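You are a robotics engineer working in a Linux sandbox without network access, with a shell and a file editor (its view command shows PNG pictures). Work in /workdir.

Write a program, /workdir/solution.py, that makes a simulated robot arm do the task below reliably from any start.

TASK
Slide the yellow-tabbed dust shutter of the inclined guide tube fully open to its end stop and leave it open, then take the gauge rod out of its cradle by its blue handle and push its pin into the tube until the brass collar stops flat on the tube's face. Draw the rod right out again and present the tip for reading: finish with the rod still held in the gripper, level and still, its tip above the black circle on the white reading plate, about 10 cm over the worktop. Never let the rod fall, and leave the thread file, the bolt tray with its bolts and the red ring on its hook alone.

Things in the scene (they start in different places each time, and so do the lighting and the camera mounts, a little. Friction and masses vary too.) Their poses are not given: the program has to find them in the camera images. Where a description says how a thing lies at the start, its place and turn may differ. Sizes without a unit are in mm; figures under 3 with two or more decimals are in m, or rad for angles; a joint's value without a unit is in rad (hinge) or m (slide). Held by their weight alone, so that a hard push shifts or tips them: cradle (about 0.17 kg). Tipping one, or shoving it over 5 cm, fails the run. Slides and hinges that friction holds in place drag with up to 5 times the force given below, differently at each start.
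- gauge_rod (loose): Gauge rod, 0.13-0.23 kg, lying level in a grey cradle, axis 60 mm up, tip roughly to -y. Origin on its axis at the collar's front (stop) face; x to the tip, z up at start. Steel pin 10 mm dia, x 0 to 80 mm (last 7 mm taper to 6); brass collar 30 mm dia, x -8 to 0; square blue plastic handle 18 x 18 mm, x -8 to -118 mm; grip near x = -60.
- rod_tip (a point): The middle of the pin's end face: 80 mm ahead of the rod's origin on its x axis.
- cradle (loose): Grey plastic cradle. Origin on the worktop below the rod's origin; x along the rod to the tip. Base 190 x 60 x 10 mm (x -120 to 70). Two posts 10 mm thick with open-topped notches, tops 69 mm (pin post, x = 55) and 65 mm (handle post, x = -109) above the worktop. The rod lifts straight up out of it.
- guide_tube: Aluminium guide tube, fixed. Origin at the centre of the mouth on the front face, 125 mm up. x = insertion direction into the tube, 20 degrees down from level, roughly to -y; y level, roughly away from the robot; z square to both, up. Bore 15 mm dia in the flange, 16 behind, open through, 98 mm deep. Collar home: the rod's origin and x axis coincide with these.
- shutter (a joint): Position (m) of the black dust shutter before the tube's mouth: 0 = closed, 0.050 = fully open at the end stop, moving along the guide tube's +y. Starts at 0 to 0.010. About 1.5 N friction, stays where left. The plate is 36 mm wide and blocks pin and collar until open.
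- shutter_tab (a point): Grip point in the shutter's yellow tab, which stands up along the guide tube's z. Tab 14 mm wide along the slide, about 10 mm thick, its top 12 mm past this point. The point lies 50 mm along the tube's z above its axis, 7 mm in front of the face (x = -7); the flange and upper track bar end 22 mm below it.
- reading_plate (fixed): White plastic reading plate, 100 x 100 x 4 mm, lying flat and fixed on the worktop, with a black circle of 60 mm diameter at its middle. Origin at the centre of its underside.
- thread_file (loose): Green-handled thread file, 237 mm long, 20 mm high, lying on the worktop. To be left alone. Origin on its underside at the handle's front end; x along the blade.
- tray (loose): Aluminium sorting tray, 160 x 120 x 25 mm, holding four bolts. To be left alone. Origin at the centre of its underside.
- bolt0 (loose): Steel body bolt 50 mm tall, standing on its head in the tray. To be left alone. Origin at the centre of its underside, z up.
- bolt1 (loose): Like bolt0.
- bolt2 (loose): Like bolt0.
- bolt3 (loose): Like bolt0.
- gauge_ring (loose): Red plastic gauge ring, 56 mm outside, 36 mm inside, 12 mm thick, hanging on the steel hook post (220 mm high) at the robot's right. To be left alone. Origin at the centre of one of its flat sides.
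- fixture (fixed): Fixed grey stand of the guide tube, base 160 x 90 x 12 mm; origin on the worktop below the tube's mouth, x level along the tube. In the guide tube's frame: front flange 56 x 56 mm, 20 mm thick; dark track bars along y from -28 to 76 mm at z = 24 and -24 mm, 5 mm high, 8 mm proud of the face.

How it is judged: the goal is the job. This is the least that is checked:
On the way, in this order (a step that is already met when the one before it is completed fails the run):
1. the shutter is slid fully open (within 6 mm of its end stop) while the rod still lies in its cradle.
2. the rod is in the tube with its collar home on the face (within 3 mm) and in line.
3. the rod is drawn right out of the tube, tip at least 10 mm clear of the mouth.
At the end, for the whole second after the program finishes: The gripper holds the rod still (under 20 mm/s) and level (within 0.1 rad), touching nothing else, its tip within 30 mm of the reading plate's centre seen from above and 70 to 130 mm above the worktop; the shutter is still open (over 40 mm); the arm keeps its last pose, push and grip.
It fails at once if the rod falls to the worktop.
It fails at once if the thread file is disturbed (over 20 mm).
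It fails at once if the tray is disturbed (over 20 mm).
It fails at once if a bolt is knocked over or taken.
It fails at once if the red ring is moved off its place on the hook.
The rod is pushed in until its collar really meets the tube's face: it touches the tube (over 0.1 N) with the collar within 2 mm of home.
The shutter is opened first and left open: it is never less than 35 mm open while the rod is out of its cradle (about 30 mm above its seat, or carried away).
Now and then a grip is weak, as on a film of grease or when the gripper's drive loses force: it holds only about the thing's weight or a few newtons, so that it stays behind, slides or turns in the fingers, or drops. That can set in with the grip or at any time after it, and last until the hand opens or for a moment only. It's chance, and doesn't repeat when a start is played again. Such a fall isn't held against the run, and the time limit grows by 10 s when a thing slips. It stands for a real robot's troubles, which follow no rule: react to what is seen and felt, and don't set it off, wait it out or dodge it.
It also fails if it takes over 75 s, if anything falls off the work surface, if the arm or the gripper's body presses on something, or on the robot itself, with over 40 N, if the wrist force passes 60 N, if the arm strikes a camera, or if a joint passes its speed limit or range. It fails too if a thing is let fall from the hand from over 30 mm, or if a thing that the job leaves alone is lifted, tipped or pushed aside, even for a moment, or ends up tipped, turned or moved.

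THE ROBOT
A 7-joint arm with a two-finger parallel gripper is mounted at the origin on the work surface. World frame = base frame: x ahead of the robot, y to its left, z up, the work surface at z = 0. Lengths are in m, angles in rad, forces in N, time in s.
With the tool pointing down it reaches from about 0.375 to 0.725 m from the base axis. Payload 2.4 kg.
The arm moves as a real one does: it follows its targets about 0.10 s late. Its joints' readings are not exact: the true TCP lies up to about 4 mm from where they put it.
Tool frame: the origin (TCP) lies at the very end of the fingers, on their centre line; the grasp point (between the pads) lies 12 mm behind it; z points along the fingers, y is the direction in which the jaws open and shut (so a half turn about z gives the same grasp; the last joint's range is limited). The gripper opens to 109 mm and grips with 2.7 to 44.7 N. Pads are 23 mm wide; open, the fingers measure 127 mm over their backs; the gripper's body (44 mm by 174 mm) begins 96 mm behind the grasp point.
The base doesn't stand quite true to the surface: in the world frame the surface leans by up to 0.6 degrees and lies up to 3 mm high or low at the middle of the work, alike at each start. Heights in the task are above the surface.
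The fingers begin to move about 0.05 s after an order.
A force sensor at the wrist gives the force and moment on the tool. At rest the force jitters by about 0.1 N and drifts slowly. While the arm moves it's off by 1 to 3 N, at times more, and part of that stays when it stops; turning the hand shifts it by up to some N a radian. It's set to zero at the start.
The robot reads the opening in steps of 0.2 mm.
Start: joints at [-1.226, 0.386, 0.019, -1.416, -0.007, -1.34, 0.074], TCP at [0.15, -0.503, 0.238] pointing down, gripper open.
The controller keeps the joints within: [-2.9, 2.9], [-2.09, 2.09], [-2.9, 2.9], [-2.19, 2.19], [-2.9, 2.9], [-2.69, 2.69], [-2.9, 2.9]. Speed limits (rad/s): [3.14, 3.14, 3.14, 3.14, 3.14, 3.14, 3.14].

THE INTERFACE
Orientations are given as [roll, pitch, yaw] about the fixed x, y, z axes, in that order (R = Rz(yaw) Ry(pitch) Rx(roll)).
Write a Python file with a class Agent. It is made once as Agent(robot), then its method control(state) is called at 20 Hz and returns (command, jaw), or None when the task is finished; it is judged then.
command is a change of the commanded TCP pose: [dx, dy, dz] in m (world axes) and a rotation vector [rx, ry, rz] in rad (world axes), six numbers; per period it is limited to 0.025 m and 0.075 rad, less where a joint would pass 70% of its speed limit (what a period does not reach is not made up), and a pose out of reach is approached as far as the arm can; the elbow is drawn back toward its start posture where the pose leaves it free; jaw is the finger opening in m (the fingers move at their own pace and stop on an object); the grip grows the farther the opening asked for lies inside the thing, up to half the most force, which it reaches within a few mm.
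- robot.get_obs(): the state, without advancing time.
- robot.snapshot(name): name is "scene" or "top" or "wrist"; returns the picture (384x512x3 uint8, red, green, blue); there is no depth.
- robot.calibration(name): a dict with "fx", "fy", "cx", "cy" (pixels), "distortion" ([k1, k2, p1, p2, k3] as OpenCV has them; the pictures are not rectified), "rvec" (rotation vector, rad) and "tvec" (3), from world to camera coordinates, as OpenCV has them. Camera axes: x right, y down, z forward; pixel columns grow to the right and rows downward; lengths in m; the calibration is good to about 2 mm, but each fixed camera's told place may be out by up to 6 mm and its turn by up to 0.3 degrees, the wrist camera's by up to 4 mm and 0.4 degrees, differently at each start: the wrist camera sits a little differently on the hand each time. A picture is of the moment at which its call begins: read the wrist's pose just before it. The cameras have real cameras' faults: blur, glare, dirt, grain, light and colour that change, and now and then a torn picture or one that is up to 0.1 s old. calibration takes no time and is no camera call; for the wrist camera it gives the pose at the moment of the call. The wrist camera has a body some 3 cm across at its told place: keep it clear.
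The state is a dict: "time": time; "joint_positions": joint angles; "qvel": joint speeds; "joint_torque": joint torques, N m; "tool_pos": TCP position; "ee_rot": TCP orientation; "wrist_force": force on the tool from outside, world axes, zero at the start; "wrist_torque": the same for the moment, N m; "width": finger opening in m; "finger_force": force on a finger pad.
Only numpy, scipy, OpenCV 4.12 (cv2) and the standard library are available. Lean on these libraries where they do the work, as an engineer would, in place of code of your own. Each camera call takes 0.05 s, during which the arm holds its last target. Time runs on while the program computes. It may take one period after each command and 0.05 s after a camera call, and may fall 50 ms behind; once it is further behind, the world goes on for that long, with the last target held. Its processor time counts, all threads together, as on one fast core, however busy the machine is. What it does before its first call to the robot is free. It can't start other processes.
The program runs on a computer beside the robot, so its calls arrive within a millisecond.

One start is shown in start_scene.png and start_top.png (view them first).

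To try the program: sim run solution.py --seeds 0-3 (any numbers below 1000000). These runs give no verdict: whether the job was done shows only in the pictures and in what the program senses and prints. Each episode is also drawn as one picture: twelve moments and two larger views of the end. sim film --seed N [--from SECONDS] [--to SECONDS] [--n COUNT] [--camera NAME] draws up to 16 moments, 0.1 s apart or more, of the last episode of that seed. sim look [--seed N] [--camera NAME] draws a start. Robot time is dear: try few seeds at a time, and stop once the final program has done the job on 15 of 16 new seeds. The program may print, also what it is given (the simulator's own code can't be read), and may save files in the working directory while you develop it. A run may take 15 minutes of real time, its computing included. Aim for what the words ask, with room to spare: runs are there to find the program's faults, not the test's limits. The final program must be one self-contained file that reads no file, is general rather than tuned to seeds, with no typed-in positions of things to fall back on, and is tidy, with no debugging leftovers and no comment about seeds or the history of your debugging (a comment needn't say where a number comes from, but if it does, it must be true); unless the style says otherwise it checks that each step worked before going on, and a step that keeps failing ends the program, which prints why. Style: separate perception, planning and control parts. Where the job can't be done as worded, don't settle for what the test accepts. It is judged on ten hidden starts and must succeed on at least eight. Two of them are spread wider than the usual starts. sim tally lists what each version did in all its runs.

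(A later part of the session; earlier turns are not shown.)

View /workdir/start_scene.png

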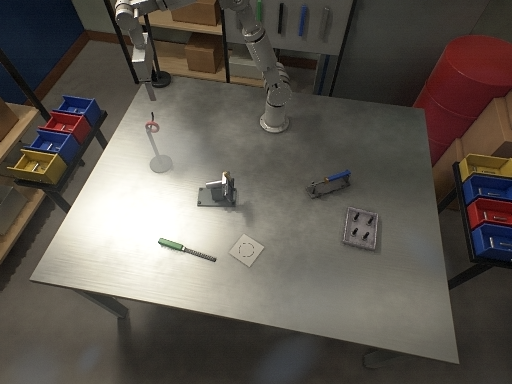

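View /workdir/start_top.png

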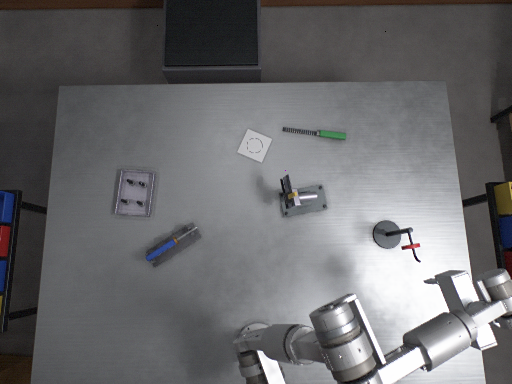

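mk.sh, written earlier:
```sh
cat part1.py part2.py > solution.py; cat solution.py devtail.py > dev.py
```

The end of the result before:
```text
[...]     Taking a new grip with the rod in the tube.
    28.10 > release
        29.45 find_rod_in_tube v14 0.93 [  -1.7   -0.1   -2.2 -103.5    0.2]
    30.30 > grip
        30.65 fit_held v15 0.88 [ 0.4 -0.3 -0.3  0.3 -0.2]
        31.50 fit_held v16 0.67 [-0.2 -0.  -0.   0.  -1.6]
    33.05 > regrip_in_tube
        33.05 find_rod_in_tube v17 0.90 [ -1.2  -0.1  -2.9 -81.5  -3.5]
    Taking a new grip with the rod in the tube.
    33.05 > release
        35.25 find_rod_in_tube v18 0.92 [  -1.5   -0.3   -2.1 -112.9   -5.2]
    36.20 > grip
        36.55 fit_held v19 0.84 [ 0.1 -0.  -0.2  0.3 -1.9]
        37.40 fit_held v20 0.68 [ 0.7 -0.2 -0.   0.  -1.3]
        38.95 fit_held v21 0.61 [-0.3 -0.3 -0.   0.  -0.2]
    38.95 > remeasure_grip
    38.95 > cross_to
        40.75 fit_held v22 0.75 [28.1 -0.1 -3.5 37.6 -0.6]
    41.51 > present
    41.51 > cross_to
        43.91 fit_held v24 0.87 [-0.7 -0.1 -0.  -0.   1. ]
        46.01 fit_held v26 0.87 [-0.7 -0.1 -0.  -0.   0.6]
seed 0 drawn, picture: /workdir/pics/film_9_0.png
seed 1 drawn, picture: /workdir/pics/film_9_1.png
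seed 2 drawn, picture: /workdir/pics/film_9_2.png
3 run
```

```bash
cd /workdir; wc -l solution.py; sed -i 's/transform(j.rod,/transform(self.arm.tool@j.held,/; s/coordinates(j.rod)/coordinates(self.arm.tool@j.held)/; s/DEADLINE=84/DEADLINE=73/' devtail.py; python3 - <<'E'
s=open('devtail.py').read()
s=s.replace("DEADLINE=73","DEADLINE=30")
open('devtail30.py','w').write(s)
E
sh mk.sh; cat solution.py devtail30.py > dev30.py; sim run dev30.py --seeds 3-3 | tail -22; python3 sheet.py - 11 12 14 15; python3 tr.py - 25.5 29 2
```

View /workdir/m.png

```text
1145 solution.py
        15.47 fit_rod v6 0.96 [-0.   0.3 -5.7 -0.1 -7.7]
        17.12 fit_rod v7 0.90 [ 0.1 -0.2 -0.1 -0.2  0.3]
    18.38 > grip
        18.73 fit_held v8 0.80 [ 0.   0.3  0.1 -0.9 -0.5]
    18.73 > trial_lift
    20.68 > gauge
    20.68 > insert
        23.38 refit_fixture v11 0.89 [  570.6  -206.9   121.7 -1524.8    50.4]
        25.62 push 0.0199 hit=False f=-0.0 |f|=0.4
        27.07 push 0.0630 hit=False f=-0.4 |f|=0.4
        28.07 push 0.0130 hit=True f=6.8 |f|=7.2
        28.57 fit_held v12 0.86 [-1.4 -0.1 -0.  -0.   0.9]
        28.57 fit_held v13 0.85 [-1.3 -0.1 -0.  -0.   0.6]
    28.57 > withdraw
    28.57 > regrip_in_tube
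        28.57 find_rod_in_tube v14 0.91 [ -0.1   0.7  -0.8 -75.   -1.8]
    Taking a new grip with the rod in the tube.
    28.57 > release
    qmax [1.23 0.72 0.24 1.83 0.5  1.48 2.41]
    d/run_570_1799214382.33.pkl
seed 3 drawn, picture: /workdir/pics/film_10_3.png
1 run
25.52 p [-114.64   -1.32  -13.13] e [-1.62 -0.82  0.41] [-1.07 -0.04 -2.2 ] F [ 0.84  0.4  -2.01] M(tool,cNm) [  0.69 -25.29  -0.01] w 17.9 ff 22.3
25.62 p [-113.16   -1.2   -13.32] e [-3.31 -0.7   0.22] [-1.21 -0.13 -1.66] F [ 0.86  0.28 -1.69] M(tool,cNm) [  0.65 -24.41   0.02] w 17.9 ff 22.3
25.73 p [-111.41   -1.01  -13.59] e [-5.91 -0.51 -0.06] [-1.62 -0.13 -0.44] F [ 0.65 -0.04 -2.02] M(tool,cNm) [  0.67 -24.31   0.  ] w 17.9 ff 22.3
25.82 p [-109.11   -0.61  -14.24] e [-7.95 -0.11 -0.71] [-2.59 -0.09  2.27] F [ 0.76  0.46 -1.89] M(tool,cNm) [  1.12 -25.22   0.23] w 17.9 ff 22.3
25.93 p [-105.2    -0.42  -14.46] e [-8.39  0.08 -0.92] [-2.65  0.09  2.91] F [ 0.94  0.49 -1.92] M(tool,cNm) [  1.86 -24.72  -0.24] w 17.9 ff 22.3
26.02 p [-99.71  -0.93 -13.99] e [-7.24 -0.43 -0.46] [-2.45 -0.25  0.51] F [ 0.76  0.41 -2.69] M(tool,cNm) [  0.55 -24.38   0.38] w 17.9 ff 22.3
26.12 p [-94.44  -1.45 -13.66] e [-6.32 -0.95 -0.13] [-2.5  -0.19 -1.64] F [ 0.29  0.27 -2.4 ] M(tool,cNm) [  0.79 -24.02   0.1 ] w 17.9 ff 22.3
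26.23 p [-89.34  -1.98 -13.4 ] e [-5.56 -1.48  0.14] [-2.83  0.   -3.43] F [ 0.92  0.45 -2.22] M(tool,cNm) [  1.31 -27.68  -0.58] w 17.9 ff 22.3
26.32 p [-84.51  -1.62 -13.25] e [-5.07 -1.12  0.29] [-1.21 -0.05 -3.68] F [ 1.04  0.91 -2.31] M(tool,cNm) [  2.19 -25.53  -0.13] w 17.9 ff 22.3
26.43 p [-80.04  -1.47 -13.16] e [-4.96 -0.97  0.38] [-0.62 -0.13 -3.62] F [ 1.11  0.68 -2.08] M(tool,cNm) [  1.18 -25.01  -0.27] w 17.9 ff 22.3
26.52 p [-75.86  -1.61 -13.21] e [-5.11 -1.11  0.32] [-1.18 -0.16 -3.56] F [ 1.12 -0.28 -2.26] M(tool,cNm) [  1.83 -24.46   0.4 ] w 17.9 ff 22.3
26.62 p [-72.03  -1.66 -13.42] e [-5.63 -1.17  0.12] [-1.69 -0.03 -3.48] F [ 1.05  0.15 -2.39] M(tool,cNm) [  1.76 -24.48  -0.41] w 17.9 ff 22.3
26.73 p [-68.03  -1.47 -13.6 ] e [-5.97 -0.98 -0.07] [-1.8  -0.02 -2.41] F [ 1.16  0.17 -2.09] M(tool,cNm) [  1.51 -24.74  -0.15] w 17.9 ff 22.3
26.82 p [-63.86  -1.46 -13.77] e [-6.15 -0.96 -0.24] [-2.01  0.01 -1.94] F [ 0.79  0.5  -1.69] M(tool,cNm) [  1.35 -24.15  -0.35] w 17.9 ff 22.3
26.93 p [-59.6   -1.56 -13.94] e [-6.24 -1.06 -0.4 ] [-2.3   0.05 -1.77] F [ 0.64  0.22 -2.46] M(tool,cNm) [  1.61 -24.64  -0.51] w 17.9 ff 22.3
27.02 p [-55.27  -1.76 -14.12] e [-6.25 -1.26 -0.58] [-2.71  0.12 -1.81] F [ 1.39  0.24 -2.22] M(tool,cNm) [  0.51 -24.91  -0.78] w 17.9 ff 22.3
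27.12 p [-50.93  -2.05 -14.31] e [-2.9  -1.56 -0.78] [-3.2   0.15 -2.08] F [ 1.01  0.11 -2.21] M(tool,cNm) [  1.53 -23.21  -0.66] w 17.9 ff 22.3
27.23 p [-48.35  -2.25 -14.3 ] e [-1.33 -1.76 -0.76] [-3.31  0.1  -2.68] F [ 0.87  0.21 -2.22] M(tool,cNm) [ -0.22 -23.05   0.28] w 17.9 ff 22.3
27.32 p [-47.47  -1.67 -14.12] e [-1.45 -1.18 -0.58] [-2.45  0.23 -1.74] F [ 0.79  0.06 -2.34] M(tool,cNm) [  0.91 -24.84  -0.26] w 17.9 ff 22.3
27.43 p [-46.57  -1.36 -13.94] e [-1.55 -0.86 -0.41] [-1.97  0.13 -1.3 ] F [ 0.87  0.27 -2.18] M(tool,cNm) [  0.99 -24.49   0.18] w 17.9 ff 22.3
27.52 p [-45.58  -1.2  -13.82] e [-1.56 -0.7  -0.29] [-1.69  0.04 -1.16] F [ 1.07  0.1  -2.6 ] M(tool,cNm) [  0.72 -24.78  -0.03] w 17.9 ff 22.3
27.62 p [-44.56  -1.12 -13.76] e [-1.54 -0.62 -0.22] [-1.51 -0.02 -1.14] F [ 0.91  0.57 -2.43] M(tool,cNm) [  0.47 -25.06  -0.85] w 17.9 ff 22.3
27.73 p [-43.84  -1.07 -13.85] e [-1.82 -0.57 -0.32] [-1.38  0.6  -1.27] F [-0.26  0.22 -1.67] M(tool,cNm) [ -2.26 -43.61   0.13] w 17.9 ff 22.3
27.82 p [-43.97  -0.49 -14.2 ] e [-2.95  0.01 -0.66] [-1.13 -0.13 -0.35] F [ 0.94  0.33 -2.16] M(tool,cNm) [  0.86 -25.14   0.57] w 17.9 ff 22.3
27.93 p [-43.87  -0.11 -14.53] e [-3.85  0.38 -0.99] [-1.38  0.23  0.98] F [ 0.28  0.83 -2.42] M(tool,cNm) [  2.59 -27.39   0.01] w 17.9 ff 22.3
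28.02 p [-43.79   0.01 -14.68] e [-4.77  0.51 -1.15] [-0.77  2.38  0.42] F [-4.1  -0.51 -0.43] M(tool,cNm) [-13.47 -79.33   5.79] w 17.9 ff 22.3
28.12 p [-43.79   0.12 -14.86] e [-4.77  0.62 -1.32] [-0.7   4.08  0.64] F [-7.09 -1.07  0.76] M(tool,cNm) [ -29.07 -114.42    9.13] w 17.9 ff 22.4
28.23 p [-43.79   0.18 -14.95] e [-4.77  0.68 -1.41] [-0.69  4.63  0.73] F [-7.38 -1.15  1.04] M(tool,cNm) [ -31.97 -111.1     9.02] w 17.9 ff 22.4
28.32 p [-43.8    0.23 -15.01] e [-4.78  0.73 -1.47] [-0.7   4.87  0.81] F [-7.61 -1.33  1.42] M(tool,cNm) [ -33.72 -108.14   10.05] w 17.9 ff 22.4
28.43 p [-43.8    0.28 -15.05] e [-4.78  0.77 -1.51] [-0.87  4.91  1.06] F [-7.78 -1.22  1.42] M(tool,cNm) [ -37.29 -107.4    11.12] w 17.9 ff 22.4
28.52 p [-43.8    0.33 -15.09] e [-4.78  0.83 -1.55] [-0.91  4.93  1.12] F [-7.77 -1.42  1.29] M(tool,cNm) [ -38.85 -108.6    11.54] w 17.9 ff 22.4
28.98 p [-43.8    0.42 -15.14] e [-4.78  0.92 -1.6 ] [-0.91  4.92  1.17] F [-7.92 -1.65  1.35] M(tool,cNm) [ -40.18 -108.19   12.07] w 17.9 ff 22.4
Traceback (most recent call last):
  File "/workdir/sheet.py", line 8, in <module>
    v=View(*L['views'][i]); im=np.clip(v.rgb[...,::-1],0,255).astype(np.uint8); im=cv2.resize(im,None,fx=s,fy=s,interpolation=cv2.INTER_CUBIC)
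            ~~~~~~~~~~^^^
IndexError: list index out of range
```

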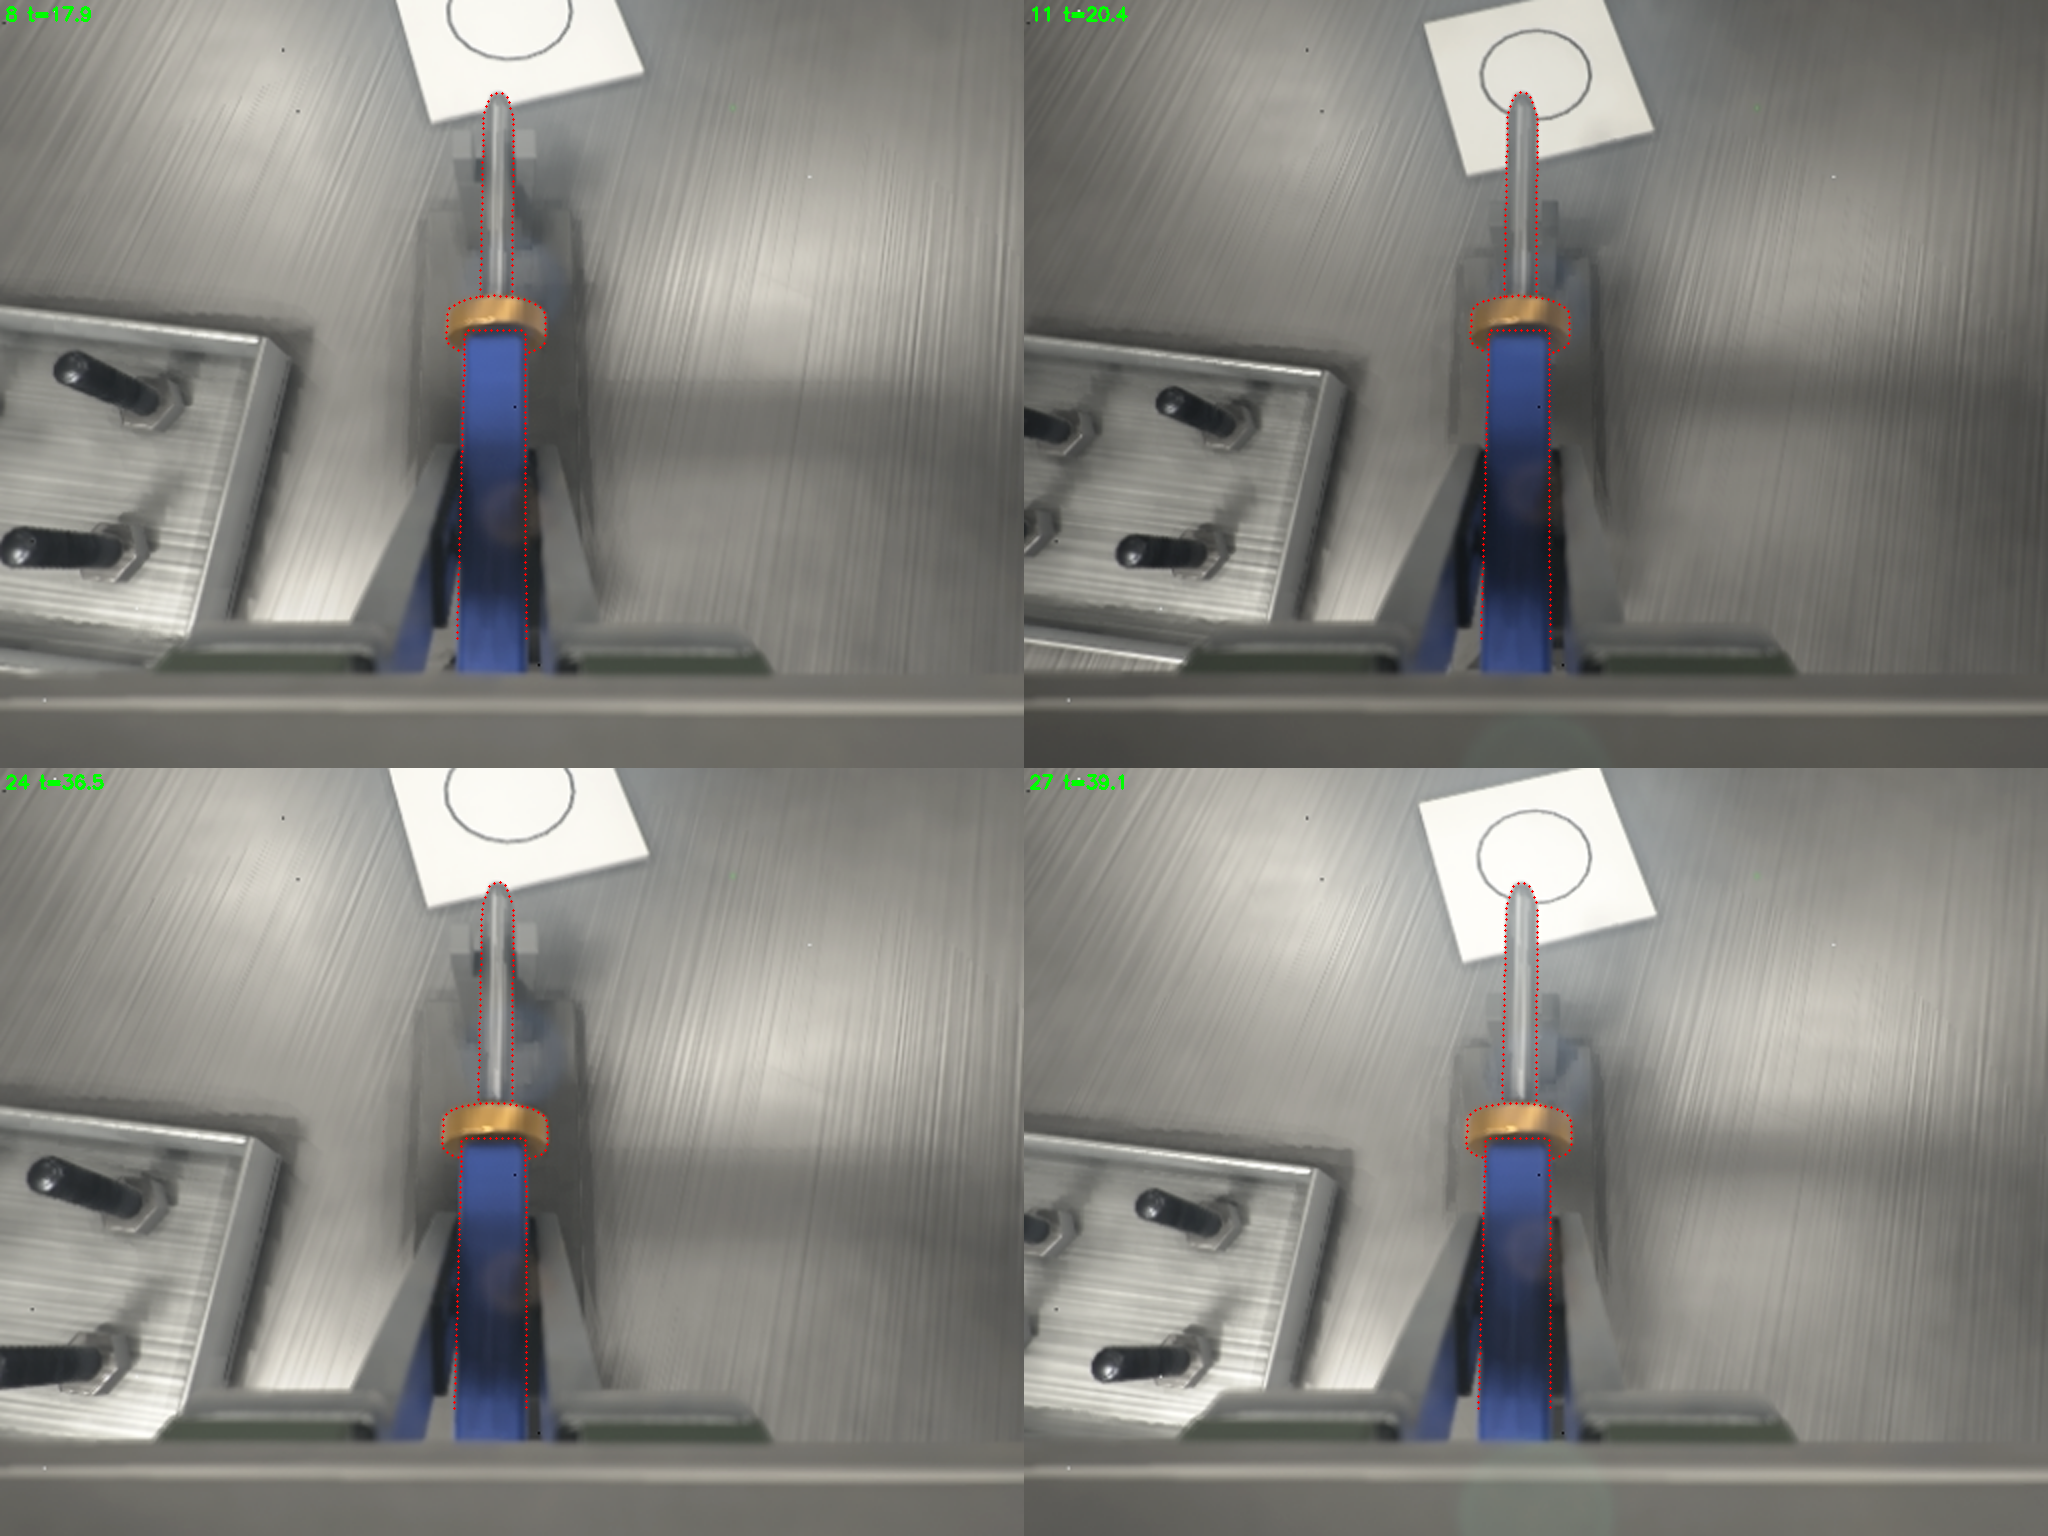

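```bash
cd /workdir; python3 sheet.py - 8 11 13 14
```

View /workdir/m.png

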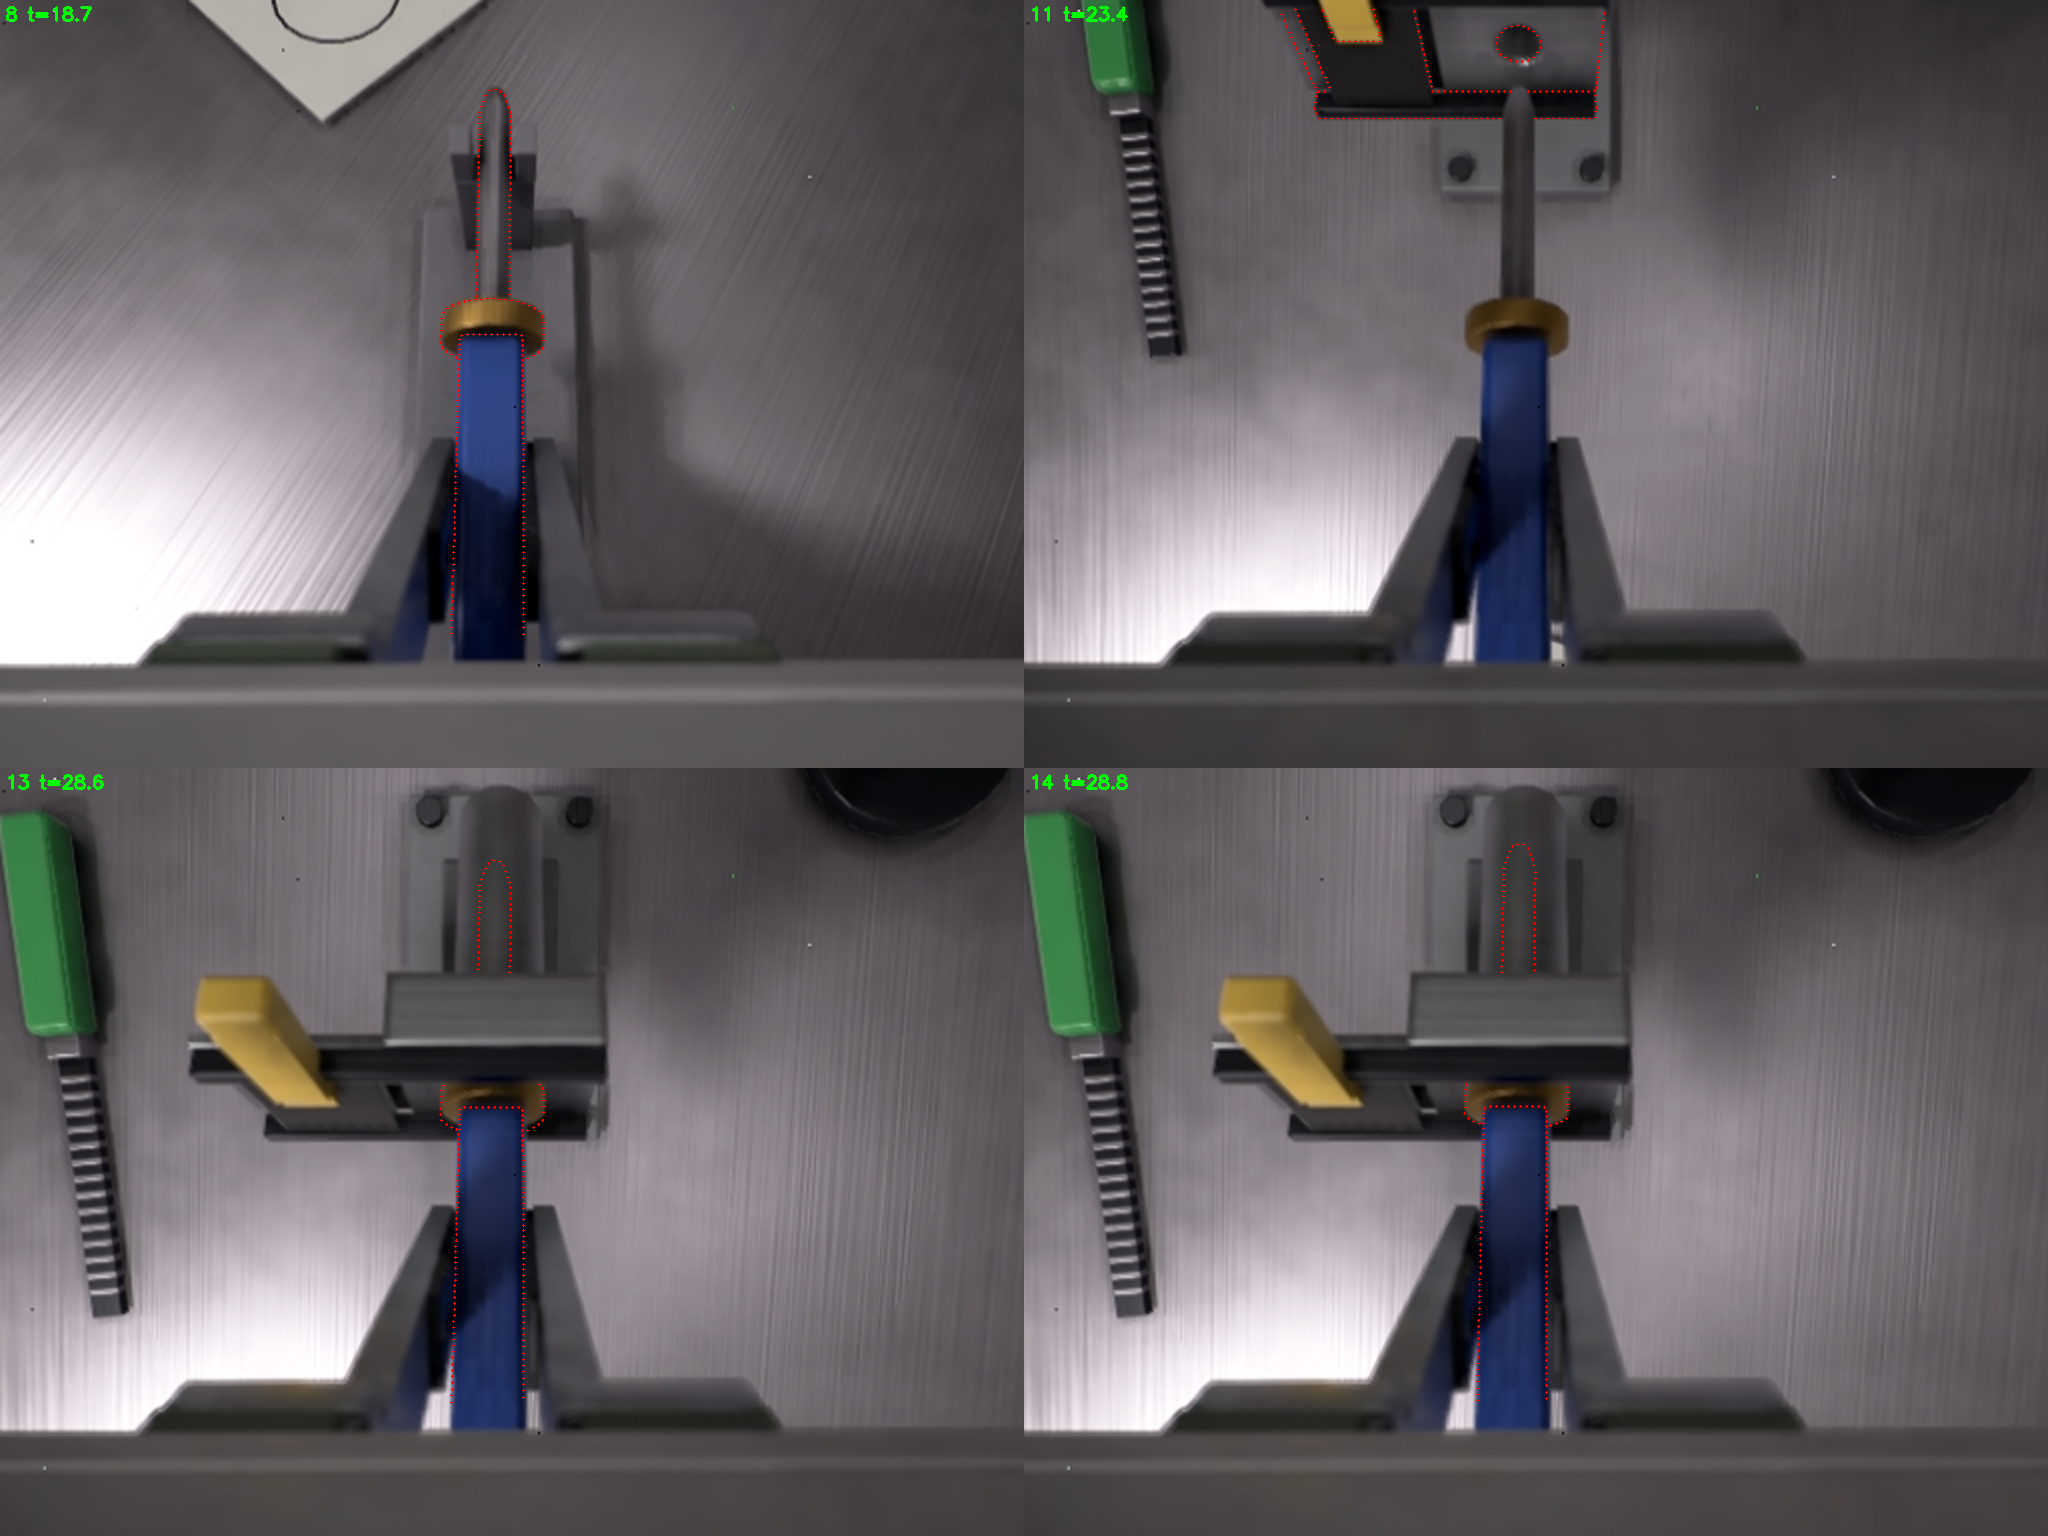

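```bash
cd /workdir; sim film --seed 2 --from 29.5 --to 40 --n 12 --camera wrist; cat > t8.py <<'E'
import sys,pickle,glob,os
import solution as S
from solution import *
np.set_printoptions(precision=1,suppress=True,linewidth=200)
S.TUBE.append(turned([(20,13),(98,13)],'grey'))
for fn,ids in(('d/run_570*',(8,9,10,11,12,13)),('d/run_470*',(8,11,27)),('d/run_455_1799213638*',(8,10,15))):
  L=pickle.load(open(glob.glob(fn)[0],'rb'))
  P=Perception(None);P.fixture=L['fixture']
  P.calibrate_mount(View(*L['views'][2]))
  for mode in (0,1,2):
    for i in ids:
        v=View(*L['views'][i]); v.remount(P.mount)
        if mode:
            g=v.cues['grey']
            for c in('blue','brass','yellow'): v.cues[c]=v.cues[c]*(100/(g+20) if mode==1 else 10/np.sqrt(g+10))
        held=[inv(v.tool)@f[4][0] for f in L['fits'] if f[1]==i and f[0] in('fit_held','track_rod','<locals>')]
        if i==8 or 'run_570' not in fn: h=held[0]
        pivot = shift(*transform(inv(h), [0, 0, -PAD_DEPTH]))
        def scene(x,v): return [(ROD,v.tool@h @ pivot @ pose(x[:3], pitch=x[3], yaw=x[4]) @ inv(pivot))],P.surroundings(v)
        x,sh=fit([v],scene,np.zeros(5),[.003,.0005,1e-5,1e-5,.005])
        o=Outline(v,*scene(x,v)).snap(2); e=o.errors(scene(x,v)[0]); ok=(abs(e)<1.2)&(o.weights>0)
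        print(fn[6:9],mode,i,x*1e3,{str(c):(int((o.cues==c).sum()),round(ok[o.cues==c].mean(),2).item(),round(np.median(e[o.cues==c]),2).item()) for c in('blue','brass')})
E
python3 t8.py
```

```text
picture: /workdir/pics/part_0_2.png
570 0 8 [-0.   0.   0.  -0.  -0.1] {'blue': (87, 0.83, 0.07), 'brass': (28, 0.71, 0.2)}
570 0 9 [-0.   0.1  0.  -0.  -0.5] {'blue': (87, 0.71, 0.05), 'brass': (28, 0.71, 0.23)}
570 0 10 [ 0.  -0.  -0.  -0.   0.2] {'blue': (87, 0.84, 0.35), 'brass': (28, 0.82, 0.39)}
570 0 11 [ 0.  -0.  -0.  -0.   0.3] {'blue': (87, 0.84, 0.35), 'brass': (28, 0.86, 0.31)}
570 0 12 [-1.4 -0.  -0.  -0.   0.8] {'blue': (86, 0.93, 0.3), 'brass': (16, 0.5, 1.19)}
570 0 13 [-1.4 -0.  -0.  -0.   0.6] {'blue': (86, 0.93, 0.25), 'brass': (16, 0.44, 1.5)}
570 1 8 [ 0.5 -0.  -0.  -0.   0.5] {'blue': (87, 0.82, 0.23), 'brass': (28, 0.64, 1.02)}
570 1 9 [ 0.4 -0.1 -0.   0.   1.9] {'blue': (87, 0.87, 0.24), 'brass': (28, 0.61, 1.0)}
570 1 10 [-0.2  0.  -0.  -0.  -0.7] {'blue': (87, 0.83, 0.54), 'brass': (28, 0.64, 0.76)}
570 1 11 [-0.2  0.1 -0.  -0.  -0.8] {'blue': (87, 0.83, 0.53), 'brass': (28, 0.61, 0.58)}
570 1 12 [-0.9  0.1 -0.  -0.  -0.7] {'blue': (87, 0.78, 0.41), 'brass': (15, 0.67, 0.25)}
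570 1 13 [-0.8  0.1 -0.   0.  -0.3] {'blue': (87, 0.79, 0.43), 'brass': (15, 0.67, 0.57)}
570 2 8 [ 0.3  0.  -0.  -0.   0.4] {'blue': (87, 0.85, 0.14), 'brass': (28, 0.71, 0.77)}
570 2 9 [ 0.2 -0.  -0.  -0.   1.1] {'blue': (87, 0.86, 0.09), 'brass': (28, 0.71, 0.71)}
570 2 10 [-0.3  0.  -0.  -0.  -0.4] {'blue': (87, 0.84, 0.53), 'brass': (28, 0.71, 0.56)}
570 2 11 [-0.3  0.  -0.  -0.  -0.5] {'blue': (87, 0.85, 0.51), 'brass': (28, 0.68, 0.48)}
570 2 12 [-1.   0.1 -0.  -0.  -0.5] {'blue': (87, 0.83, 0.43), 'brass': (16, 0.69, 0.78)}
570 2 13 [-1.   0.1 -0.   0.  -0.4] {'blue': (87, 0.83, 0.43), 'brass': (16, 0.56, 0.7)}
470 0 8 [-0.1  0.  -0.   0.  -0.4] {'blue': (88, 0.78, 0.41), 'brass': (26, 1.0, 0.12)}
470 0 11 [-0.1  0.  -0.   0.  -0.2] {'blue': (89, 0.76, 0.35), 'brass': (26, 1.0, 0.06)}
470 0 27 [-0.1  0.  -0.   0.  -0.3] {'blue': (81, 0.72, 0.46), 'brass': (27, 1.0, 0.08)}
470 1 8 [ 0.1 -0.1 -0.   0.  -0.1] {'blue': (89, 0.81, 0.65), 'brass': (26, 1.0, 0.11)}
470 1 11 [ 0.1 -0.1 -0.   0.   0.9] {'blue': (89, 0.76, 0.36), 'brass': (26, 1.0, 0.21)}
470 1 27 [ 0.2 -0.  -0.   0.  -0.4] {'blue': (81, 0.77, 0.5), 'brass': (27, 1.0, 0.06)}
470 2 8 [ 0.  -0.1 -0.   0.  -0.2] {'blue': (89, 0.82, 0.46), 'brass': (26, 1.0, 0.11)}
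470 2 11 [ 0.  -0.1 -0.   0.   0.4] {'blue': (89, 0.81, 0.35), 'brass': (26, 1.0, 0.15)}
470 2 27 [ 0.1 -0.  -0.   0.  -0.3] {'blue': (81, 0.78, 0.44), 'brass': (27, 1.0, 0.13)}
455 0 8 [ 0.  -0.1 -0.  -0.   0.7] {'blue': (76, 0.89, 0.16), 'brass': (27, 0.93, 0.2)}
455 0 10 [-0.4 -0.2 -0.   0.   0.8] {'blue': (64, 0.91, 0.51), 'brass': (26, 0.54, 0.68)}
455 0 15 [-0.4 -0.3 -0.   0.   2.1] {'blue': (64, 0.73, 0.73), 'brass': (26, 0.65, 0.69)}
455 1 8 [ 0.  -0.2 -0.  -0.   1.8] {'blue': (75, 0.88, 0.03), 'brass': (27, 0.74, 0.58)}
455 1 10 [-0.1 -0.  -0.   0.  -0.9] {'blue': (67, 0.9, 0.58), 'brass': (26, 0.46, 1.13)}
455 1 15 [-0.4 -0.2 -0.   0.  -0.1] {'blue': (66, 0.8, 0.63), 'brass': (26, 0.42, 1.19)}
455 2 8 [-0.1 -0.2 -0.  -0.   1.6] {'blue': (75, 0.93, 0.02), 'brass': (27, 0.78, 0.42)}
455 2 10 [-0.2 -0.1 -0.   0.  -0.7] {'blue': (66, 0.92, 0.52), 'brass': (26, 0.5, 0.98)}
455 2 15 [-0.4 -0.2 -0.   0.   0.1] {'blue': (66, 0.83, 0.64), 'brass': (26, 0.46, 1.07)}
```

View /workdir/pics/part_0_2.png

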